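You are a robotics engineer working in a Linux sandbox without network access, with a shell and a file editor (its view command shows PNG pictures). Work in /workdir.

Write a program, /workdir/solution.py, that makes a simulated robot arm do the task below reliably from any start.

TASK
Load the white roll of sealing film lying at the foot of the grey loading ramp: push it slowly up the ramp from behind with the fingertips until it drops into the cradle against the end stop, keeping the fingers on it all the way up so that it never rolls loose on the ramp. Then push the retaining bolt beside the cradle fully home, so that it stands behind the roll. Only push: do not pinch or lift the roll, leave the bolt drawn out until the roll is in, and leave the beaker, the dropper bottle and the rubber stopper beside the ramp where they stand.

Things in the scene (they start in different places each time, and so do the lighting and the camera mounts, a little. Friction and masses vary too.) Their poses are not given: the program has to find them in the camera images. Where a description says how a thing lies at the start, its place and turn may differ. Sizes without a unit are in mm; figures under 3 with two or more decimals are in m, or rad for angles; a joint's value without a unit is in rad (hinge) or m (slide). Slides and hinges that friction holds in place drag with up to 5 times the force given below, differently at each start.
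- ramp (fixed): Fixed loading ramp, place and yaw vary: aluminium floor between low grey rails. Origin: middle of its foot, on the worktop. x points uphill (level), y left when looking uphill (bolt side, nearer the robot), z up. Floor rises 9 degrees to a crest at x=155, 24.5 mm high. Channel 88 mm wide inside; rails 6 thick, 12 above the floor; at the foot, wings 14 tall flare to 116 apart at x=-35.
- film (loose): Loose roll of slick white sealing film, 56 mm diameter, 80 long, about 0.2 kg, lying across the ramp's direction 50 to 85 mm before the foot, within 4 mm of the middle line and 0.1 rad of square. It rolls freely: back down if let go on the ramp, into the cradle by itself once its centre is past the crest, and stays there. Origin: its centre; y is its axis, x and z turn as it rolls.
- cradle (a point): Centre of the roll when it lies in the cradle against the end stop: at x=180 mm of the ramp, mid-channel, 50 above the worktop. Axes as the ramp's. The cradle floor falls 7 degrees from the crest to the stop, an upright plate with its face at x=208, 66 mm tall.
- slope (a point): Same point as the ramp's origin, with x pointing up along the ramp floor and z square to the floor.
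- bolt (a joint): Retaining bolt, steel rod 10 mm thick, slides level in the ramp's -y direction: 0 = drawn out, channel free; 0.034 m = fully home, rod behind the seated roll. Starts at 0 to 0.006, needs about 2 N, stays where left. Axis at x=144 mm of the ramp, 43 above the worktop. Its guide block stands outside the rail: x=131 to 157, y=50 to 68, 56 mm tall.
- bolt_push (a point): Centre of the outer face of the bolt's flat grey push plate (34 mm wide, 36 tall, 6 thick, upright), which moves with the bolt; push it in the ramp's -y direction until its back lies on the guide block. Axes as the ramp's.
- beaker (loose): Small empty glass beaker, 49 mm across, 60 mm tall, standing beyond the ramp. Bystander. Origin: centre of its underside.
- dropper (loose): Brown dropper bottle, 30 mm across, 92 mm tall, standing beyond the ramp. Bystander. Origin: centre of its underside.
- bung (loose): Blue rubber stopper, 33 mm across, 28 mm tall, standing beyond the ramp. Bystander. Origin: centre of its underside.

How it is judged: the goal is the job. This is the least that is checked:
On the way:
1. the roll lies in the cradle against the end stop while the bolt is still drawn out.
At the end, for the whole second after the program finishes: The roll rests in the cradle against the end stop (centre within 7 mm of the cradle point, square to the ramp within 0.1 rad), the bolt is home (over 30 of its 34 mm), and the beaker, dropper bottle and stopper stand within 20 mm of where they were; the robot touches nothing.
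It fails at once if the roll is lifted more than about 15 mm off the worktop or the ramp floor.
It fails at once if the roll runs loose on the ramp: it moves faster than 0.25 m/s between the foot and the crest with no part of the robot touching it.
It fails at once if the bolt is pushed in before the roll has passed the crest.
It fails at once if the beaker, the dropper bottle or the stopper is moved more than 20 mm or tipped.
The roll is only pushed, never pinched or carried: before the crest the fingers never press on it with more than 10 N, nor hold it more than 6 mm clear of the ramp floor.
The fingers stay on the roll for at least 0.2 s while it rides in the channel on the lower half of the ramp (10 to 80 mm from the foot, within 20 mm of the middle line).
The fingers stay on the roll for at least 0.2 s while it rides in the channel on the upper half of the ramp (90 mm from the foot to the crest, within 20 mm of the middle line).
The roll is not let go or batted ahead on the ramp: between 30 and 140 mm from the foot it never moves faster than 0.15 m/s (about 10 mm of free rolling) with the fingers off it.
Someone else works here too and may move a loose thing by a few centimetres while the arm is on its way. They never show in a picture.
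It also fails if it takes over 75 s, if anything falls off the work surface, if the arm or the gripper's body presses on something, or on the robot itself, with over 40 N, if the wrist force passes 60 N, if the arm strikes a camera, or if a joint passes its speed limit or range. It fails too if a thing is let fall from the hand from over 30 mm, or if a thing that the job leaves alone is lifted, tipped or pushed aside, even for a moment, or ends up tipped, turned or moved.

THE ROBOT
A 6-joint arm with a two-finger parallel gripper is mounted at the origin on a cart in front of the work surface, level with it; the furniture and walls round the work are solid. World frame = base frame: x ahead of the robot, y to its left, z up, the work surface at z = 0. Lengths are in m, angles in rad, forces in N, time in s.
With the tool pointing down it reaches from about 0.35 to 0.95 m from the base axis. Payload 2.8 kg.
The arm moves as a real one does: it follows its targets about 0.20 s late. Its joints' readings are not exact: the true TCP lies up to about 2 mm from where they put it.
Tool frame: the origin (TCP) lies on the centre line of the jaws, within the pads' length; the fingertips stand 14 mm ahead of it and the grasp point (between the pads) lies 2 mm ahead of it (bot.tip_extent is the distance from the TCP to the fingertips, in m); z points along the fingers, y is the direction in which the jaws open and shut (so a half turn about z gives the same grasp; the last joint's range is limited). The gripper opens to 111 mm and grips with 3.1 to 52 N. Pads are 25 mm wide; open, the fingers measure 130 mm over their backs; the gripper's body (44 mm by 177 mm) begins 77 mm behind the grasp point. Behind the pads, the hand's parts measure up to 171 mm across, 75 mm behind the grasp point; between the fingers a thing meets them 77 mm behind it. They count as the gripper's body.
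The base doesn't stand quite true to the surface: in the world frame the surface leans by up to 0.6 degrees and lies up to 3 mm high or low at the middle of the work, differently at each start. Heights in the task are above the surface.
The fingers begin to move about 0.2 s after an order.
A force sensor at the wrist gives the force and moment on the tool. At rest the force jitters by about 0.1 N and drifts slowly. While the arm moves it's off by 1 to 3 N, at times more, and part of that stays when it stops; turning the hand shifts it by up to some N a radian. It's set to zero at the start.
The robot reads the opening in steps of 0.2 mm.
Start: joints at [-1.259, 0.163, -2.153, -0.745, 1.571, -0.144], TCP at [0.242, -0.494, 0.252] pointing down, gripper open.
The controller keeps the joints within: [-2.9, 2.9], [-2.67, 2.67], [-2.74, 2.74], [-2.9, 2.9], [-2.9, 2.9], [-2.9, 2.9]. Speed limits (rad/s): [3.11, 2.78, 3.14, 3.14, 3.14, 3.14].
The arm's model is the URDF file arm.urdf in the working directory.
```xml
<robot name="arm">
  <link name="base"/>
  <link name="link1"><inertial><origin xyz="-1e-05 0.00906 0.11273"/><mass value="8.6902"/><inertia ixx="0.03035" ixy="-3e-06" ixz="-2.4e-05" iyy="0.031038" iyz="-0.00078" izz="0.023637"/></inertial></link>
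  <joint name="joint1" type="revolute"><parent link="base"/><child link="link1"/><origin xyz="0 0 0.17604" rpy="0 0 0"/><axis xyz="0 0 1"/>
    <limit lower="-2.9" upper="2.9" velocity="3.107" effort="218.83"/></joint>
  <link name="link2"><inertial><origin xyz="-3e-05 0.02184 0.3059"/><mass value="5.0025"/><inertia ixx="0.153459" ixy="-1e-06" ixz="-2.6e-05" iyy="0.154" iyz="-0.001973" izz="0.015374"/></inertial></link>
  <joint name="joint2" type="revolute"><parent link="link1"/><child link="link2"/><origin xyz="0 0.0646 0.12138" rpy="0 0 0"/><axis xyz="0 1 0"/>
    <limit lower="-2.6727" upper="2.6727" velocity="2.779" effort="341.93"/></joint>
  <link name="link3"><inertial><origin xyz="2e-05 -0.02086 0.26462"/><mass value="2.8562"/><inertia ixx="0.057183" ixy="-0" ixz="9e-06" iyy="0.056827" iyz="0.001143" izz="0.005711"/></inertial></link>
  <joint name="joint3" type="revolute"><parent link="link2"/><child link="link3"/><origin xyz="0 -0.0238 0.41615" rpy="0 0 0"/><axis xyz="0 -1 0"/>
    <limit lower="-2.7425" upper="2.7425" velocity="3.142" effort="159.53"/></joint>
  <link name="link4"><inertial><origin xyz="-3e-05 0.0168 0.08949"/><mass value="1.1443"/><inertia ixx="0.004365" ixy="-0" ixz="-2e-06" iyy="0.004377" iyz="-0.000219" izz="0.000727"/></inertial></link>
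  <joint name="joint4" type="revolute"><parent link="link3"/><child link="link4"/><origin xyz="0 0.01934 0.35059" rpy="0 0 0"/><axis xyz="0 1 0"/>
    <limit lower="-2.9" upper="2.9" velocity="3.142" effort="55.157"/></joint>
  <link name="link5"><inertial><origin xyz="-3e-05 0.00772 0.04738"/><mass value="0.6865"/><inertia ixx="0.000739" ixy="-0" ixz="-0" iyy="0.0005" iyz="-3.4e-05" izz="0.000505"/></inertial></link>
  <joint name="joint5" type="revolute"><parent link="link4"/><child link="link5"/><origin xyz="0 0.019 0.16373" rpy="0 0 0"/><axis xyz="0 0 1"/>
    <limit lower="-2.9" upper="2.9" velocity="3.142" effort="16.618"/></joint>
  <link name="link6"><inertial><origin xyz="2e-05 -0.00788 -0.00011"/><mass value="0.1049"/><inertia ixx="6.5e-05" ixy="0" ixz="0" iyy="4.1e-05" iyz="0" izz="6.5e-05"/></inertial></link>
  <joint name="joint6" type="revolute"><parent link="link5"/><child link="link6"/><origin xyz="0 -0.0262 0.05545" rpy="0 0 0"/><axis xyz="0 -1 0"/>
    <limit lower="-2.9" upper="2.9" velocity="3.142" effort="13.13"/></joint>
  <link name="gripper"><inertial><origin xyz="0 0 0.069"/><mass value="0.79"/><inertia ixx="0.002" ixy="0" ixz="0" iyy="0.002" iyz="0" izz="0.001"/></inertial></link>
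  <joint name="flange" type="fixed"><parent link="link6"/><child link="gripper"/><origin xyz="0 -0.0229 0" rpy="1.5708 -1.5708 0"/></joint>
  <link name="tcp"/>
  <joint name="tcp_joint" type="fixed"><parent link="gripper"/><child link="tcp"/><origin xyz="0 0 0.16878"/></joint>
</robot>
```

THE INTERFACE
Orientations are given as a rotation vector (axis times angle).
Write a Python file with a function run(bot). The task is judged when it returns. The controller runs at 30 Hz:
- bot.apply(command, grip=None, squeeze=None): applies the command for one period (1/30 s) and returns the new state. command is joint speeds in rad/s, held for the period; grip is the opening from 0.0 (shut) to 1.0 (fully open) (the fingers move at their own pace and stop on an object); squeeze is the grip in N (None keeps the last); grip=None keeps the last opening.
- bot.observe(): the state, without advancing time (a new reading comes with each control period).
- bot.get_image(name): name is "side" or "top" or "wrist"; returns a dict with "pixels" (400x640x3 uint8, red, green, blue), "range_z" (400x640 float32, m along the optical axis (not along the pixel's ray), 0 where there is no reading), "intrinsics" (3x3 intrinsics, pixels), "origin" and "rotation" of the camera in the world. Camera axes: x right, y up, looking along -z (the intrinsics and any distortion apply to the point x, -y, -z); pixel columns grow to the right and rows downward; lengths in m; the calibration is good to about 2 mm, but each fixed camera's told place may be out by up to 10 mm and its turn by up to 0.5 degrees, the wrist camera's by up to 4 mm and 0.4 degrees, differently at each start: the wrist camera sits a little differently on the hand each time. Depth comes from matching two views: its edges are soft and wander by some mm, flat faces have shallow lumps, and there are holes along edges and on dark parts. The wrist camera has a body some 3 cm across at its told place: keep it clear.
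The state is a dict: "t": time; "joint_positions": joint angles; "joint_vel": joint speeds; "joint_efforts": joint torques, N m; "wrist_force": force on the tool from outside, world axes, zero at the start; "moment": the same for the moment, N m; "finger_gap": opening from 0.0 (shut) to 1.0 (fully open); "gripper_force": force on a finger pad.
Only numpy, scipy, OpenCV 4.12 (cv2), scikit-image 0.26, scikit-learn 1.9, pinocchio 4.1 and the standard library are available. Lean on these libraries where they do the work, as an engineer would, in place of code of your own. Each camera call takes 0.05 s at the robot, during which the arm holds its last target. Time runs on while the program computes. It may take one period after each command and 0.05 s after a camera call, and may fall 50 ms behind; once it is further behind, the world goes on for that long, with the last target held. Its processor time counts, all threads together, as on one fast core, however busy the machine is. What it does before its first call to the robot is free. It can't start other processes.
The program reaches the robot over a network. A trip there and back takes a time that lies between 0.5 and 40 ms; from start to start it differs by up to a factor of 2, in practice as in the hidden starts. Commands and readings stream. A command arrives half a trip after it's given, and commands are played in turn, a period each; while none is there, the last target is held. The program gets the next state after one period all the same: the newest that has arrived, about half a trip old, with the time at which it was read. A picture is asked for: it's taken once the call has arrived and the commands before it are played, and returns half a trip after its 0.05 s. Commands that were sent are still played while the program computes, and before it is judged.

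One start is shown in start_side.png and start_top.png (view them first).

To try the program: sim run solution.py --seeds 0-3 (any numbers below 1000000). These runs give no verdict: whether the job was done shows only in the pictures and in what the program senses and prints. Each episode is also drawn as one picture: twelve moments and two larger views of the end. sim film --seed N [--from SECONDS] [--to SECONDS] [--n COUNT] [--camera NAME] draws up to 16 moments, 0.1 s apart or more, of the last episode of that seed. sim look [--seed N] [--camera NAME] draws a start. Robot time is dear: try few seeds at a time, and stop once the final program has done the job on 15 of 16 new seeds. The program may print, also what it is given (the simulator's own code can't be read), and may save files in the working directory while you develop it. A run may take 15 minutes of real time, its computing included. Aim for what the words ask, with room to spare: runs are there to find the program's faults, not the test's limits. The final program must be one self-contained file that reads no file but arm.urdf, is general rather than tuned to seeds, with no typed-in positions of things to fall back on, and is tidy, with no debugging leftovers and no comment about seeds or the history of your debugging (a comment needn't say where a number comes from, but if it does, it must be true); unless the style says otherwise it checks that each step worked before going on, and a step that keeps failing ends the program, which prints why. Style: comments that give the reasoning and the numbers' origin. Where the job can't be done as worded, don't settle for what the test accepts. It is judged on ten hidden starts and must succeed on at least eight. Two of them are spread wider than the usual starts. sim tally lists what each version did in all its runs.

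View /workdir/start_side.png

View /workdir/start_top.png

```bash
cd /workdir; ls -la; sim --help; sim run --help; nproc; cat arm.urdf | head -5
```

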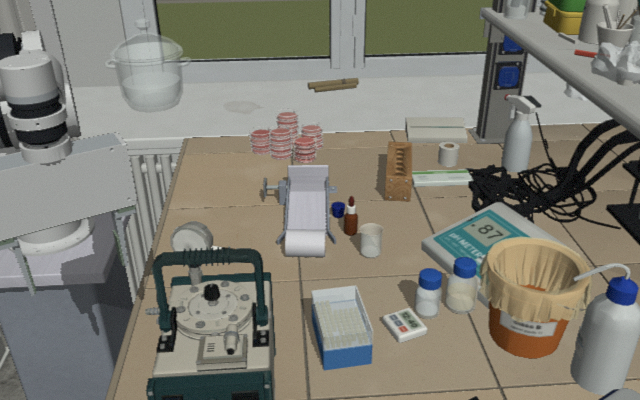

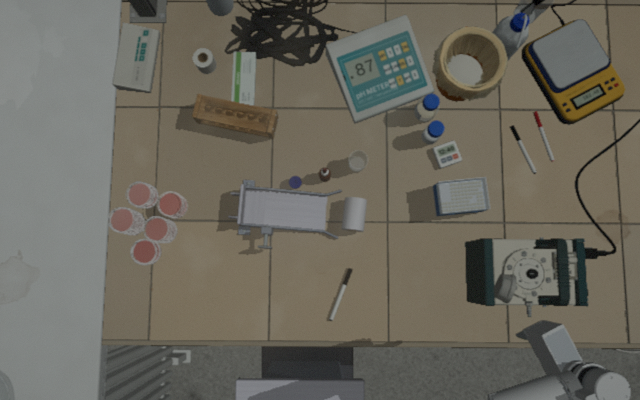

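```text
total 784
drwxr-xr-x  3 agent agent   4096 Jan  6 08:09 .
drwxr-xr-x 23 root  root    4096 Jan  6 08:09 ..
-rw-r--r--  1 agent agent   3052 Jan  1  1970 arm.urdf
drwxr-xr-x  2 agent agent   4096 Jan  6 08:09 pics
-rw-r--r--  1 agent agent 427540 Jan  1  1970 start_side.png
-rw-r--r--  1 agent agent 355806 Jan  1  1970 start_top.png
usage: sim [-h] {run,look,film,tally} ...

positional arguments:
  {run,look,film,tally}

options:
  -h, --help            show this help message and exit
usage: sim run [-h] [--seeds SEEDS] [--film] program

positional arguments:
  program

options:
  -h, --help     show this help message and exit
  --seeds SEEDS
  --film
4
<robot name="arm">
  <link name="base"/>
  <link name="link1"><inertial><origin xyz="-1e-05 0.00906 0.11273"/><mass value="8.6902"/><inertia ixx="0.03035" ixy="-3e-06" ixz="-2.4e-05" iyy="0.031038" iyz="-0.00078" izz="0.023637"/></inertial></link>
  <joint name="joint1" type="revolute"><parent link="base"/><child link="link1"/><origin xyz="0 0 0.17604" rpy="0 0 0"/><axis xyz="0 0 1"/>
    <limit lower="-2.9" upper="2.9" velocity="3.107" effort="218.83"/></joint>
```

```bash
cd /workdir; sim look --help; sim film --help; mkdir -p dev; cat > dev/grab.py <<'E'
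import numpy as np, pickle, time, os
def run(bot):
    s=bot.observe()
    print(s, bot.tip_extent, [a for a in dir(bot) if not a.startswith('_')])
    d={n:bot.get_image(n) for n in ('top','side','wrist')}
    d['s']=s
    for n in ('top','side','wrist'):
        print(n,{k:(v if np.size(v)<20 else np.shape(v)) for k,v in d[n].items()})
    k=len([f for f in os.listdir('dev') if f.startswith('g_')])
    pickle.dump(d,open('dev/g_%d.pkl'%int(abs(d['top']['origin'][0])*1e6),'wb'))
E
time sim run dev/grab.py --seeds 0-1; ls dev pics
```

```text
usage: sim look [-h] [--seed SEED] [--camera CAMERA]

options:
  -h, --help       show this help message and exit
  --seed SEED
  --camera CAMERA
usage: sim film [-h] [--seed SEED] [--from START] [--to STOP] [--n N]
                [--camera CAMERA]

options:
  -h, --help       show this help message and exit
  --seed SEED
  --from START
  --to STOP
  --n N
  --camera CAMERA
seed 0: ran (1.45 s)
  peaks (forces smoothed over 0.04 s; joint_speed as a share of its limit): {'wrist_N': 0.01, 'joint_speed': 0.0}
  printed:
    {'t': 0.0, 'joint_positions': array([-1.25940865,  0.16307274, -2.15381017, -0.74448823,  1.57080097,
           -0.14442757]), 'joint_vel': array([ 0.00046002, -0.00026055, -0.0008053 ,  0.00067251, -0.00062788,
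            0.00036085]), 'joint_efforts': array([-5.41362303e-02, -2.99710255e+01,  1.66352938e+01, -4.39069889e+00,
           -6.68447413e-03,  9.37885224e-03]), 'wrist_force': array([0., 0., 0.]), 'moment': array([-6.93931416e-05, -9.76383672e-04,  5.90624637e-04]), 'gripper_force': 0.0, 'finger_gap': 1.0001982696467195} 0.014 ['Unreachable', 'apply', 'get_image', 'observe', 'tip_extent']
    top {'pixels': (400, 640, 3), 'range_z': (400, 640), 'intrinsics': array([[538.67058078,   0.        , 320.99604774],
           [  0.        , 538.67058078, 200.7840112 ],
           [  0.        ,   0.        ,   1.        ]]), 'origin': array([ 0.45316716, -0.02381639,  1.37079187]), 'rotation': array([ 0.09671642, -0.09053364, -1.56919345])}
    side {'pixels': (400, 640, 3), 'range_z': (400, 640), 'intrinsics': array([[606.08963033,   0.        , 323.83958138],
           [  0.        , 606.08963033, 198.59450806],
           [  0.        ,   0.        ,   1.        ]]), 'origin': array([ 0.50810478, -1.17873036,  0.70820568]), 'rotation': array([ 1.05662574, -0.02219547, -0.08782783])}
    wrist {'pixels': (400, 640, 3), 'range_z': (400, 640), 'intrinsics': array([[275.90518569,   0.        , 317.17936149],
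           [  0.        , 275.90518569, 201.21020563],
           [  0.        ,   0.        ,   1.        ]]), 'origin': array([ 0.29176279, -0.54360412,  0.40018725]), 'rotation': array([-0.07616062,  0.32709838, -2.66753755])}
seed 1: ran (1.45 s)
  peaks (forces smoothed over 0.04 s; joint_speed as a share of its limit): {'wrist_N': 0.02, 'joint_speed': 0.0}
  printed:
    {'t': 0.0, 'joint_positions': array([-1.25940205,  0.16308579, -2.15382691, -0.74450095,  1.57080122,
           -0.14439377]), 'joint_vel': array([-0.0001774 ,  0.00011262, -0.00089191, -0.00048441,  0.0008278 ,
            0.00077603]), 'joint_efforts': array([ 1.96049428e-01, -2.27163925e+01,  1.66065163e+01, -4.38409271e+00,
            2.72807605e-02,  2.16917845e-02]), 'wrist_force': array([0., 0., 0.]), 'moment': array([0.01131684, 0.00754413, 0.00426431]), 'gripper_force': 0.0, 'finger_gap': 1.0001982696467195} 0.014 ['Unreachable', 'apply', 'get_image', 'observe', 'tip_extent']
    top {'pixels': (400, 640, 3), 'range_z': (400, 640), 'intrinsics': array([[538.67058078,   0.        , 320.99604774],
           [  0.        , 538.67058078, 200.7840112 ],
           [  0.        ,   0.        ,   1.        ]]), 'origin': array([ 0.45902647, -0.02462235,  1.36141166]), 'rotation': array([ 0.06550219, -0.07132966, -1.58864543])}
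    side {'pixels': (400, 640, 3), 'range_z': (400, 640), 'intrinsics': array([[606.08963033,   0.        , 323.83958138],
           [  0.        , 606.08963033, 198.59450806],
           [  0.        ,   0.        ,   1.        ]]), 'origin': array([ 0.53177578, -1.16979119,  0.73661473]), 'rotation': array([ 1.0151966 , -0.01562378, -0.07010901])}
    wrist {'pixels': (400, 640, 3), 'range_z': (400, 640), 'intrinsics': array([[275.90518569,   0.        , 317.17936149],
           [  0.        , 275.90518569, 201.21020563],
           [  0.        ,   0.        ,   1.        ]]), 'origin': array([ 0.29176047, -0.54360614,  0.40018691]), 'rotation': array([-0.07616375,  0.32709865, -2.66754437])}
2 run
dev:
g_453167.pkl
g_459026.pkl
grab.py

pics:

real	0m15.033s
user	0m0.038s
sys	0m0.000s
```

```bash
cd /workdir; sim run dev/grab.py --seeds 2-11 | grep -c ran; ls -tr dev pics; cat > dev/mont.py <<'E'
import pickle,glob,os,cv2,numpy as np
fs=sorted(glob.glob('dev/g_*.pkl'),key=os.path.getmtime)
ims=[pickle.load(open(f,'rb'))['top']['pixels'][...,::-1] for f in fs]
cv2.imwrite('dev/m.png',np.vstack([np.hstack(ims[i:i+3]) for i in range(0,12,3)]))
d=pickle.load(open(fs[0],'rb'))
cv2.imwrite('dev/w.png',d['wrist']['pixels'][...,::-1])
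E
python3 dev/mont.py
```

View /workdir/dev/m.png

View /workdir/dev/w.png

```text
40
pics:

dev:
grab.py
g_459026.pkl
g_453167.pkl
g_435086.pkl
g_438565.pkl
g_426703.pkl
g_458738.pkl
g_441706.pkl
g_442378.pkl
g_430039.pkl
g_435899.pkl
g_448829.pkl
g_419896.pkl
```

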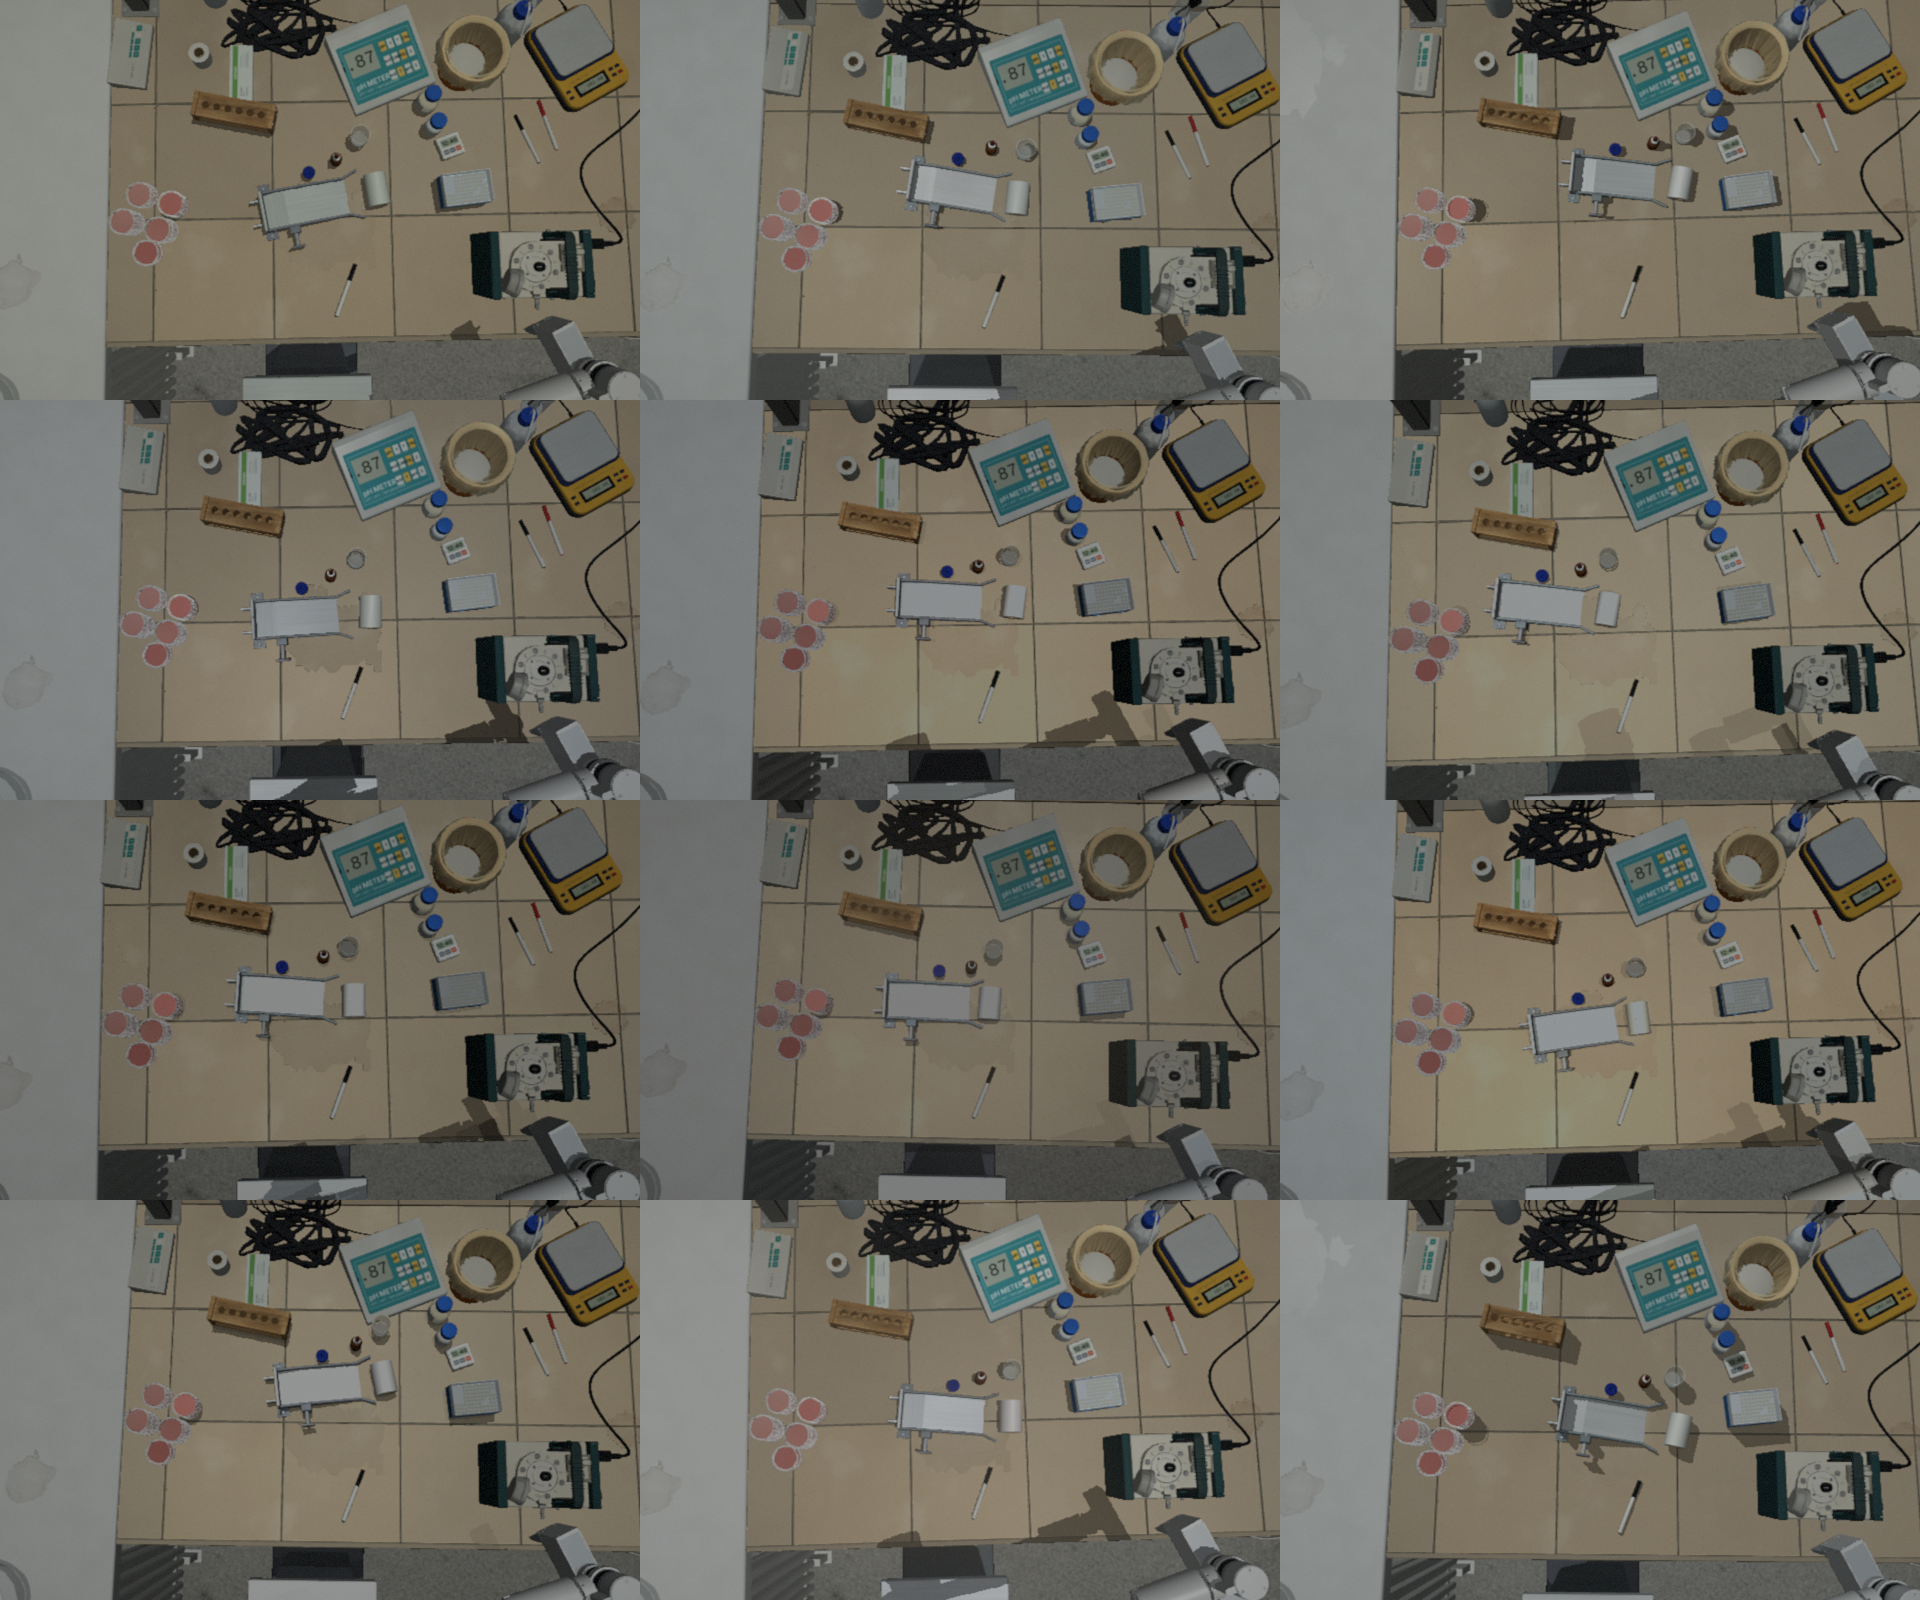

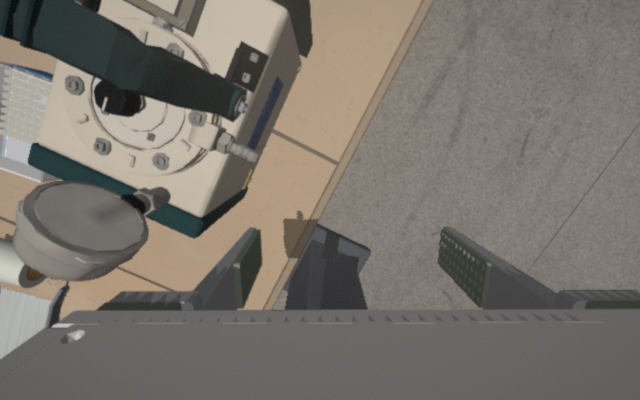

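```bash
cd /workdir; cat > dev/util.py <<'E'
import pickle,glob,os,cv2,numpy as np, pinocchio as pin
from scipy.spatial.transform import Rotation as Rot
np.set_printoptions(precision=4,suppress=True,linewidth=160)
M=pin.buildModelFromUrdf('/workdir/arm.urdf');D=M.createData();F=M.getFrameId('tcp')
def fk(q):
    pin.framesForwardKinematics(M,D,np.array(q));return D.oMf[F].translation.copy(),D.oMf[F].rotation.copy()
def cloud(im):
    K=im['intrinsics'];z=im['range_z'];v,u=np.mgrid[:400,:640]
    P=np.stack([(u-K[0,2])/K[0,0]*z,-(v-K[1,2])/K[1,1]*z,-z],-1)
    return P@Rot.from_rotvec(im['rotation']).as_matrix().T+im['origin'],z>0
def col(h,lo,hi,ok=None):
    c=cv2.applyColorMap(np.clip((h-lo)/(hi-lo)*255,0,255).astype(np.uint8),cv2.COLORMAP_TURBO)
    if ok is not None:c[~ok]=0
    return c
E
cat > dev/a.py <<'E'
from util import *
fs=sorted(glob.glob('dev/g_*.pkl'),key=os.path.getmtime)
for f in fs:
    d=pickle.load(open(f,'rb'))
    p,R=fk(d['s']['joint_positions'])
    w=d['wrist'];print(R.T@(w['origin']-p),Rot.from_matrix(R.T@Rot.from_rotvec(w['rotation']).as_matrix()).as_rotvec(),w['intrinsics'][[0,0,1],[0,2,2]])
print(R,R.T@Rot.from_rotvec(w['rotation']).as_matrix())
d=pickle.load(open(fs[0],'rb'))
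P,ok=cloud(d['top'])
a=cv2.resize(col(P[...,2],-.02,.25,ok),None,fx=1.5,fy=1.5,interpolation=0)
b=cv2.resize(col(P[...,2],-.02,.08,ok)[110:270,220:476],(960,600),interpolation=0)
c=cv2.resize(d['top']['pixels'][110:270,220:476,::-1],(960,600),interpolation=cv2.INTER_CUBIC)
P2,ok2=cloud(d['wrist']);Pt=(P2-p)@R
e=cv2.resize(col(Pt[...,2],-.1,.1,ok2),None,fx=1.5,fy=1.5,interpolation=0)
cv2.imwrite('dev/m.png',np.vstack([np.hstack([a,b]),np.hstack([e,c])]))
for (u,v) in [(465,190),(530,270),(520,295),(300,200),(375,190),(435,125),(235,112),(345,290),(150,220)]:print(u,v,P[v,u])
E
python3 dev/a.py
```

View /workdir/dev/m.png

```text
[ 0.0667 -0.0227 -0.1485] [2.0931 2.0918 0.2544] [275.9052 317.1794 201.2102]
[ 0.0667 -0.0227 -0.1484] [2.093  2.0918 0.2545] [275.9052 317.1794 201.2102]
[ 0.0667 -0.0227 -0.1485] [2.0931 2.0918 0.2544] [275.9052 317.1794 201.2102]
[ 0.0667 -0.0227 -0.1485] [2.0931 2.0918 0.2544] [275.9052 317.1794 201.2102]
[ 0.0667 -0.0227 -0.1484] [2.093  2.0918 0.2545] [275.9052 317.1794 201.2102]
[ 0.0667 -0.0227 -0.1485] [2.0931 2.0918 0.2544] [275.9052 317.1794 201.2102]
[ 0.0667 -0.0227 -0.1484] [2.0931 2.0918 0.2544] [275.9052 317.1794 201.2102]
[ 0.0667 -0.0227 -0.1484] [2.0931 2.0917 0.2545] [275.9052 317.1794 201.2102]
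[ 0.0667 -0.0227 -0.1485] [2.0931 2.0918 0.2544] [275.9052 317.1794 201.2102]
[ 0.0667 -0.0227 -0.1484] [2.0931 2.0918 0.2545] [275.9052 317.1794 201.2102]
[ 0.0667 -0.0227 -0.1485] [2.0931 2.0918 0.2544] [275.9052 317.1794 201.2102]
[ 0.0667 -0.0227 -0.1485] [2.0931 2.0918 0.2544] [275.9052 317.1794 201.2102]
[[ 0.4402 -0.8979 -0.0005]
 [-0.8979 -0.4402  0.0015]
 [-0.0016 -0.0002 -1.    ]] [[ 0.0007  0.9707  0.2401]
 [ 1.     -0.0006 -0.0005]
 [-0.0004  0.2401 -0.9707]]
465 190 [ 0.5914 -0.3794  0.0661]
530 270 [ 0.4019 -0.4825  0.1801]
520 295 [ 0.3475 -0.4618  0.1696]
300 200 [0.5794 0.022  0.0133]
375 190 [ 0.5966 -0.1626  0.0562]
435 125 [ 0.7493 -0.3095  0.0806]
235 112 [0.8055 0.1828 0.0211]
345 290 [ 0.3533 -0.0861  0.0109]
150 220 [0.5332 0.3816 0.0655]
```

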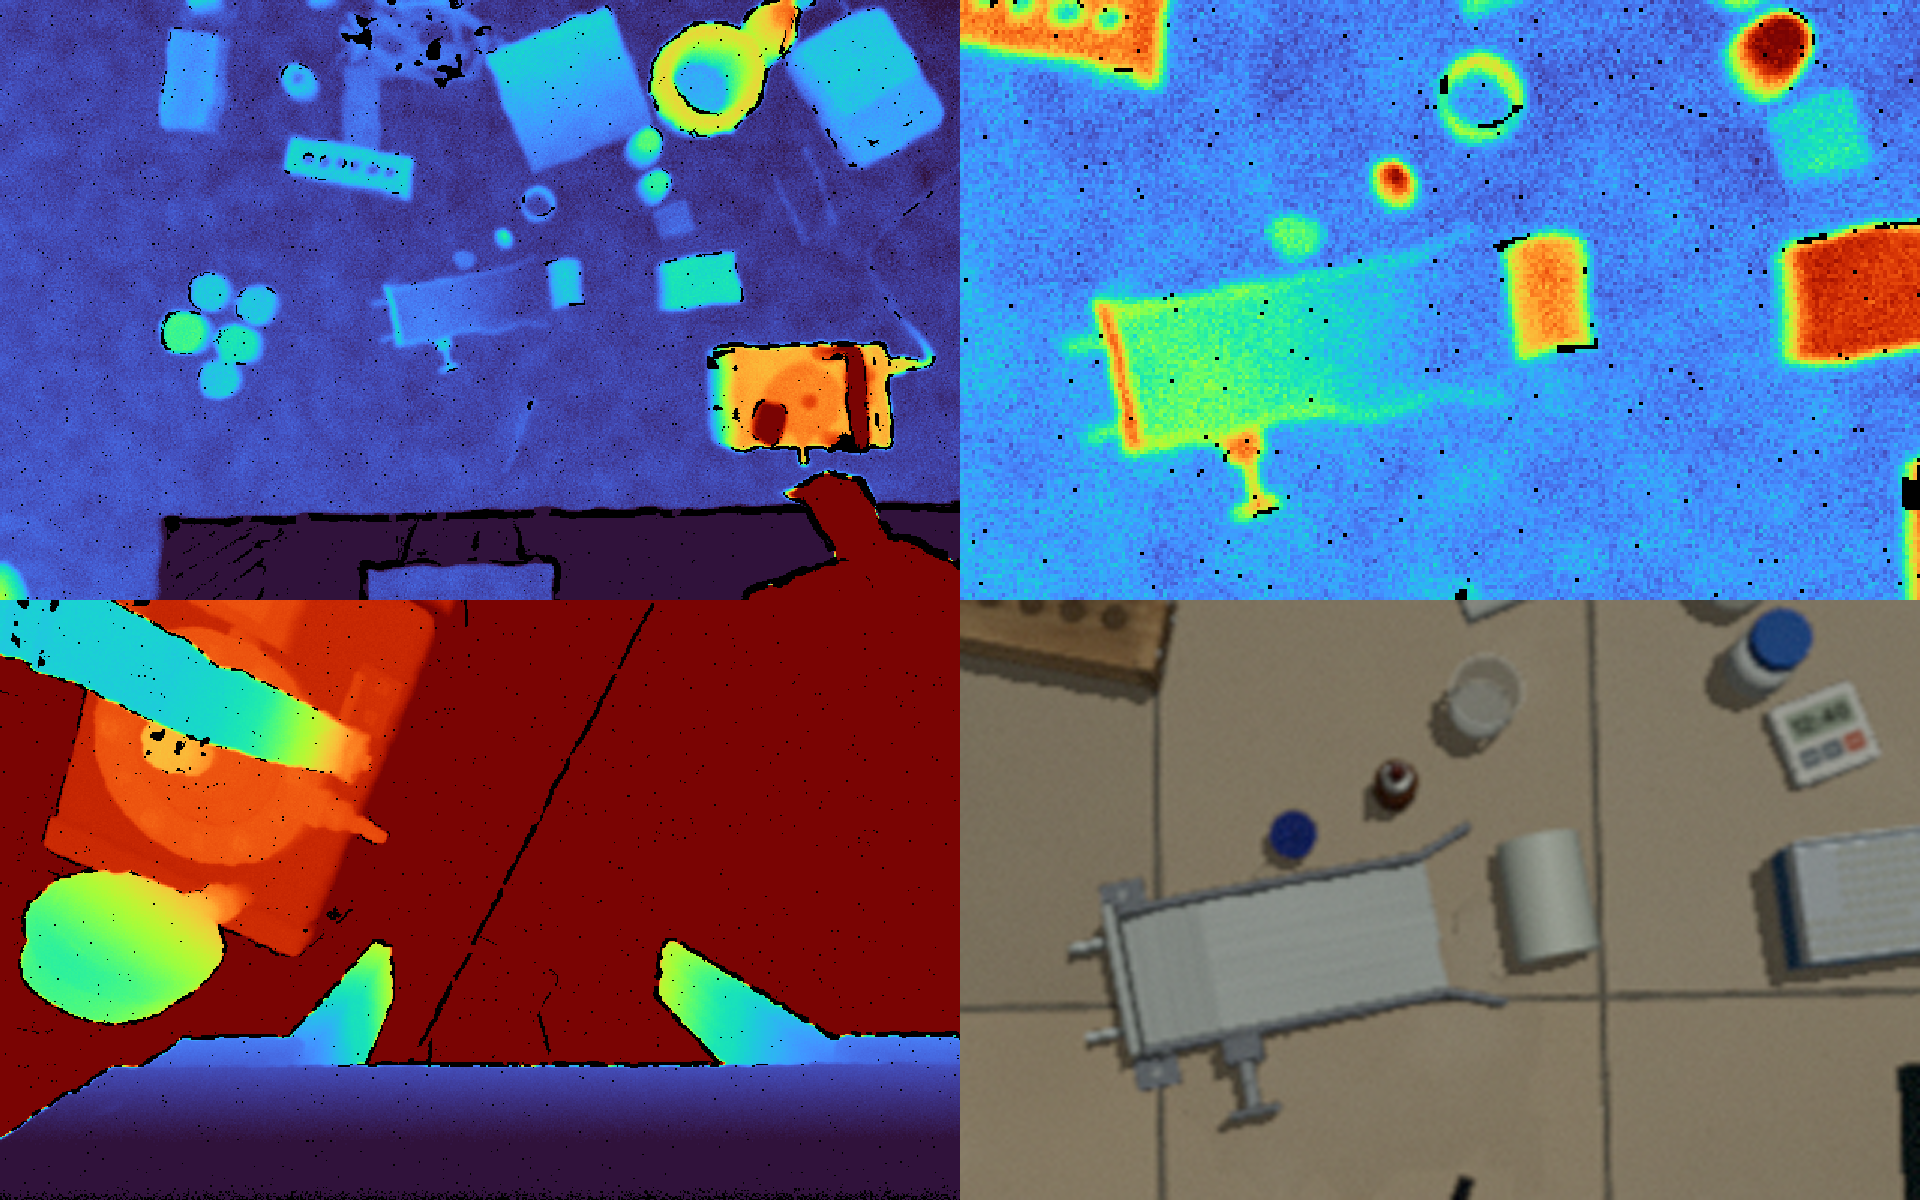

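```bash
cd /workdir; cat > dev/base.py <<'E'
import cv2, numpy as np, pinocchio as pin, pickle, time
from scipy.spatial.transform import Rotation
from scipy.optimize import least_squares
cv2.setNumThreads(1)
DT=1/30
class Arm:
    def __init__(s,bot):
        s.model=pin.buildModelFromUrdf('arm.urdf');s.data=s.model.createData();s.f=s.model.getFrameId('tcp')
        s.bot=bot;s.state=bot.observe();s.q=np.array(s.state['joint_positions']);s.log=[]
    def fk(s,q):
        pin.framesForwardKinematics(s.model,s.data,q);return s.data.oMf[s.f].copy()
    def ik(s,T,q):
        for _ in range(20):
            e=pin.log6(s.fk(q).actInv(T)).vector
            if np.abs(e).max()<1e-6:break
            q=q+np.linalg.solve(pin.computeFrameJacobian(s.model,s.data,q,s.f),e)
        return q
    def step(s,q,grip=None):
        s.state=s.bot.apply((q-s.q)/DT,grip=grip);s.q=q;s.log.append((s.q.copy(),s.state))
    def wait(s,t,grip=None):
        for _ in range(int(t/DT)):s.step(s.q,grip)
    def move(s,p,yaw,dur):
        T=s.fk(s.q);p0=T.translation.copy();y0=np.arctan2(T.rotation[1,0],T.rotation[0,0])
        n=int(dur/DT)
        for i in range(1,n+1):
            u=i/n;u=u**3*(10-15*u+6*u*u)
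            R=Rotation.from_euler('ZX',[y0+(yaw-y0)*u,np.pi]).as_matrix()
            s.step(s.ik(pin.SE3(R,p0+(np.array(p)-p0)*u),s.q))
def cloud(im):
    K=im['intrinsics'];z=im['range_z'];v,u=np.mgrid[:400,:640]
    P=np.stack([(u-K[0,2])/K[0,0]*z,-(v-K[1,2])/K[1,1]*z,-z],-1)
    return (P@Rotation.from_rotvec(im['rotation']).as_matrix().T+im['origin'])[z>0]
def ramp_height(x,y):
    ay=np.abs(y)
    fl=np.where(x<.155,x*np.tan(np.radians(9)),.0245-(x-.155)*np.tan(np.radians(7)))
    h=np.zeros_like(x);on=(x>0)&(x<.208)
    h=np.where(on&(ay<.05),fl+.012*(ay>.044),h)
    h=np.where((x>-.035)&(x<=0)&(np.abs(ay-(.047-x*.4))<.003),.014,h)
    h=np.where((x>=.208)&(x<.214)&(ay<.05),.066,h)
    h=np.where((x>.131)&(x<.157)&(y>.05)&(y<.068),.056,h)
    return h
def coarse(im):
    P=cloud(im);c=.004
    P=P[(P[:,0]>.25)&(P[:,0]<1)&(np.abs(P[:,1])<.55)&(P[:,2]>-.03)]
    m=np.abs(P[:,2])<.02
    A=np.c_[P[:,:2],np.ones(len(P))]
    for t in (.01,.006,.004,.004):
        co=np.linalg.lstsq(A[m],P[m,2],rcond=None)[0];h=P[:,2]-A@co;m=np.abs(h)<t
    i=((P[:,0]-.25)/c).astype(int);j=((P[:,1]+.55)/c).astype(int)
    S=np.zeros((188,276),np.float32);N=S.copy();np.add.at(S,(i,j),np.minimum(h,.1));np.add.at(N,(i,j),1)
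    H=cv2.GaussianBlur(S,(0,0),.7)/np.maximum(cv2.GaussianBlur(N,(0,0),.7),1e-6)
    r=38;gx,gy=np.mgrid[-r:r+1,-r:r+1]*c;best=[]
    for yaw in np.radians(np.arange(0,360,3)):
        x=gx*np.cos(yaw)+gy*np.sin(yaw)+.11;y=-gx*np.sin(yaw)+gy*np.cos(yaw)
        T=cv2.GaussianBlur(ramp_height(x,y).astype(np.float32),(0,0),1)
        Mk=((x>-.015)&(x<.235)&(y>-.062)&(y<.075)).astype(np.float32)
        E=cv2.matchTemplate(H,T,cv2.TM_SQDIFF,mask=Mk)/Mk.sum()
        a,b=np.unravel_index(E.argmin(),E.shape)
        best.append((np.sqrt(E.min()),.25+(a+r+.5)*c-.11*np.cos(yaw),-.55+(b+r+.5)*c-.11*np.sin(yaw),yaw))
    best.sort();b=best[0]
    other=[o for o in best if abs(o[3]-b[3])>.5][0]
    return np.array(b),np.array(other),co
E
cat > dev/b.py <<'E'
from util import *
import base,time
for f in sorted(glob.glob('dev/g_*.pkl'),key=os.path.getmtime):
    d=pickle.load(open(f,'rb'));t=time.process_time();print(*base.coarse(d['top']),time.process_time()-t)
E
python3 dev/b.py
cat dev/base.py > dev/t1.py; cat >> dev/t1.py <<'E'
def run(bot):
    a=Arm(bot);d={}
    d['top']=bot.get_image('top');b,_,co=coarse(d['top']);yaw=b[3];d['b']=b
    def W(x,y,z):return np.array([b[1]+x*np.cos(yaw)-y*np.sin(yaw),b[2]+x*np.sin(yaw)+y*np.cos(yaw),z])
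    def snap(n):
        a.wait(.6);d[n]=bot.get_image('wrist');d[n]['s']=a.state;print(n,a.state['t'],a.q,a.state['joint_positions']-a.q,a.state['wrist_force'])
    T=a.fk(a.q);y0=np.arctan2(T.rotation[1,0],T.rotation[0,0])
    a.move([*T.translation[:2],.36],y0,1.2)
    a.move(W(.06,.05,.33),yaw-np.pi/2,3)
    a.move(W(.06,.05,.14),yaw-np.pi/2,1.5);snap('w0')
    a.move(W(.06,0,.14),yaw,2);snap('w1')
    a.wait(.1,.35)
    a.move(W(-.11,0,.12),yaw,1.5);snap('w2')
    d['side']=bot.get_image('side')
    a.move(W(-.14,0,.09),yaw,1.);snap('w3')
    d['log']=a.log
    pickle.dump(d,open('dev/h_%d.pkl'%int(abs(d['top']['origin'][0])*1e6),'wb'))
E
sim run dev/t1.py --seeds 0-3
```

```text
[ 0.005   0.5949 -0.0916  1.7802] [ 0.0097  0.4582 -0.0378  0.7854] [-0.0106  0.0059  0.0047] 2.7573839090000005
[ 0.0061  0.6405 -0.0974  1.4661] [0.0095 0.498  0.064  0.    ] [-0.002   0.0059  0.0059] 2.3804569429999995
[ 0.0055  0.6468 -0.1646  1.4137] [ 0.0095  0.822  -0.036   3.1416] [0.0041 0.0102 0.002 ] 2.6486522939999997
[ 0.0059  0.5578 -0.0698  1.6232] [0.0095 0.427  0.0033 0.6283] [ 0.007  -0.0027 -0.0018] 3.6734750399999996
[ 0.0055  0.6022 -0.0818  1.5184] [0.0096 0.4653 0.0246 0.3665] [-0.002   0.0093 -0.0066] 3.577946538999999
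[0.0061 0.6045 0.0146 1.4661] [0.0098 0.454  0.132  0.    ] [-0.0086 -0.0006 -0.0013] 2.7308873400000024
[ 0.0058  0.5925 -0.0574  1.4661] [ 0.0094  0.5023 -0.0656  0.733 ] [ 0.0118  0.0091 -0.0003] 3.206302134999998
[ 0.0065  0.5978 -0.0538  1.6232] [0.0097 0.43   0.06   0.    ] [-0.0054 -0.0033  0.0054] 3.388587044000001
[ 0.005   0.5572 -0.0726  1.7279] [0.0097 0.3754 0.038  0.3142] [-0.005  -0.001   0.0117] 3.548185929999999
[ 0.0058  0.6692 -0.1046  1.7279] [ 0.0094  0.5087 -0.023   0.5236] [-0.0055 -0.0042  0.0064] 2.3741737190000016
[ 0.0057  0.5565 -0.1054  1.4661] [0.0091 0.414  0.06   0.    ] [-0.0088  0.011   0.0091] 3.229045395
[ 0.0045  0.5468 -0.1366  1.4137] [0.0091 0.41   0.024  0.    ] [-0.0016 -0.0043 -0.0002] 3.1281662570000037
seed 0: ran (15.34 s, 1.04 s of it while the program computed)
  peaks (forces smoothed over 0.04 s; joint_speed as a share of its limit): {'wrist_N': 0.89, 'joint_speed': 0.45}
  printed:
    w0 7.3917 [-0.18712586  0.50090566 -2.12250665 -1.05261629  1.57079267 -0.08240977] [-1.11183454e-04 -8.15718077e-04  7.71247705e-04 -5.13345793e-04
      1.06953985e-05  2.23064432e-05] [-1.50987451 -0.38019922  0.23701664]
    w1 10.0417 [-0.18072311  0.57310678 -1.96769883 -0.97001294  1.57079661 -1.64680336] [ 3.89067090e-04 -5.39401427e-04  2.15265642e-04 -1.05552496e-03
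     -9.31220613e-07  4.98781194e-05] [-1.64989749 -2.82251939  0.12470203]
    w2 12.2917 [-0.43744476  0.63672928 -1.92950442 -0.99544085  1.57079753 -1.903525  ] [ 2.39948045e-04 -4.70806504e-04  5.52698768e-04 -9.42182132e-04
     -2.53440880e-07  1.86411983e-05] [-1.40478002 -2.61373217 -0.03075839]
    w3 13.9917 [-0.4800261   0.71166576 -1.91241233 -1.05328518  1.57079767 -1.94610634] [ 1.13416623e-04 -1.27001309e-03  6.01157415e-04 -5.25168378e-04
      2.22951978e-05  3.42866530e-05] [-1.46076193 -2.70328381  0.23244893]
seed 1: ran (15.27 s, 0.96 s of it while the program computed)
  peaks (forces smoothed over 0.04 s; joint_speed as a share of its limit): {'wrist_N': 0.89, 'joint_speed': 0.45}
  printed:
    w0 7.3083 [-0.22939388  0.41498401 -2.30835265 -1.15254189  1.570793   -0.43883706] [-1.30453490e-04 -6.36243434e-04  8.24928340e-04 -4.44860496e-04
     -2.09655213e-05 -2.11077190e-05] [0.36835423 1.35736579 0.27812844]
    w1 9.9583 [-0.1925339   0.48045257 -2.1665512  -1.07621082  1.57079776 -1.97277341] [ 2.73466945e-04 -4.10593503e-04  2.29366439e-04 -1.05662903e-03
      1.22777588e-05  3.08952511e-05] [-1.18903326  1.92736481  0.20809549]
    w2 12.2083 [-0.43416094  0.61854272 -1.9714237  -1.01917303  1.57079853 -2.21440045] [ 2.12704253e-04 -5.39952338e-04  5.50137272e-04 -4.73390418e-04
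      1.45745089e-05 -2.53317810e-05] [-1.15872317  2.06427077  0.04824905]
    w3 13.9167 [-0.47046275  0.70585891 -1.92736059 -1.06242603  1.57079864 -2.25070226] [ 8.41397684e-05 -1.21619452e-03  6.31152249e-04 -5.40353759e-04
     -3.32862989e-07 -1.07425084e-05] [-1.0572489   2.11710158  0.23180279]
seed 2: ran (15.1 s, 0.79 s of it while the program computed)
  peaks (forces smoothed over 0.04 s; joint_speed as a share of its limit): {'wrist_N': 0.87, 'joint_speed': 0.45}
  printed:
    w0 7.1417 [-0.28854716  0.52457919 -2.07164675 -1.02543009  1.57079269 -0.1314712 ] [-1.33378251e-04 -8.10457323e-04  7.70429871e-04 -5.15318661e-04
      7.87605953e-06 -2.35734341e-05] [0.29065459 0.27653607 0.2420458 ]
    w1 9.7917 [-0.27860824  0.59814708 -1.91418501 -0.94153941  1.57079677 -1.69232861] [ 3.21485553e-04 -5.37263261e-04  2.18145161e-04 -1.05860417e-03
      1.57492277e-05  6.70547051e-06] [-0.60788019  0.41820212  0.21287182]
    w2 12.0417 [-0.52510236  0.67145568 -1.85020552 -0.9508683   1.57079765 -1.93882273] [ 2.15578486e-04 -4.91826428e-04  4.82533630e-04 -1.23825163e-03
      2.00999284e-05 -1.56061910e-05] [-0.45589862  0.30149444  0.01402061]
    w3 13.75 [-0.56559118  0.74480899 -1.82858011 -1.00259615  1.57079779 -1.97931155] [ 7.22000244e-05 -1.27952366e-03  6.13462385e-04 -4.77549696e-04
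      1.49151147e-06 -3.23706547e-06] [-0.62259277  0.61225286  0.2348505 ]
seed 3: ran (15.28 s, 0.97 s of it while the program computed)
  peaks (forces smoothed over 0.04 s; joint_speed as a share of its limit): {'wrist_N': 0.9, 'joint_speed': 0.45}
  printed:
    w0 7.325 [-0.18226949  0.37496819 -2.39592418 -1.20009689  1.57079275 -0.23463304] [-1.81516655e-04 -7.44367321e-04  8.51561158e-04 -4.67558842e-04
     -4.34762668e-06  3.56672717e-07] [-0.27950949 -0.20738636 -0.23789091]
    w1 9.975 [-0.16106381  0.44115452 -2.25149208 -1.12185387  1.5707971  -1.78422369] [ 3.86208037e-04 -4.00118961e-04  2.60051809e-04 -1.06859310e-03
     -6.77623130e-06  1.92449654e-05] [-0.71813973 -0.32753504 -0.28004353]
    w2 12.225 [-0.44289934  0.54269105 -2.15028964 -1.1221876   1.57079807 -2.06605921] [ 2.25868587e-04 -5.00820517e-04  5.82833114e-04 -7.63361926e-04
      6.59090416e-06 -2.52255290e-07] [-0.64142353 -0.26533822 -0.1443026 ]
    w3 13.925 [-0.48696098  0.63386797 -2.12214972 -1.18522452  1.57079821 -2.11012086] [ 9.12040886e-05 -1.11999239e-03  6.59077808e-04 -5.31517327e-04
      9.56058059e-06 -7.29586717e-06] [-0.46232638 -0.19677341 -0.2858723 ]
seed 0 drawn, picture: /workdir/pics/film_16_0.png
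seed 1 drawn, picture: /workdir/pics/film_16_1.png
seed 2 drawn, picture: /workdir/pics/film_16_2.png
seed 3 drawn, picture: /workdir/pics/film_16_3.png
4 run
```

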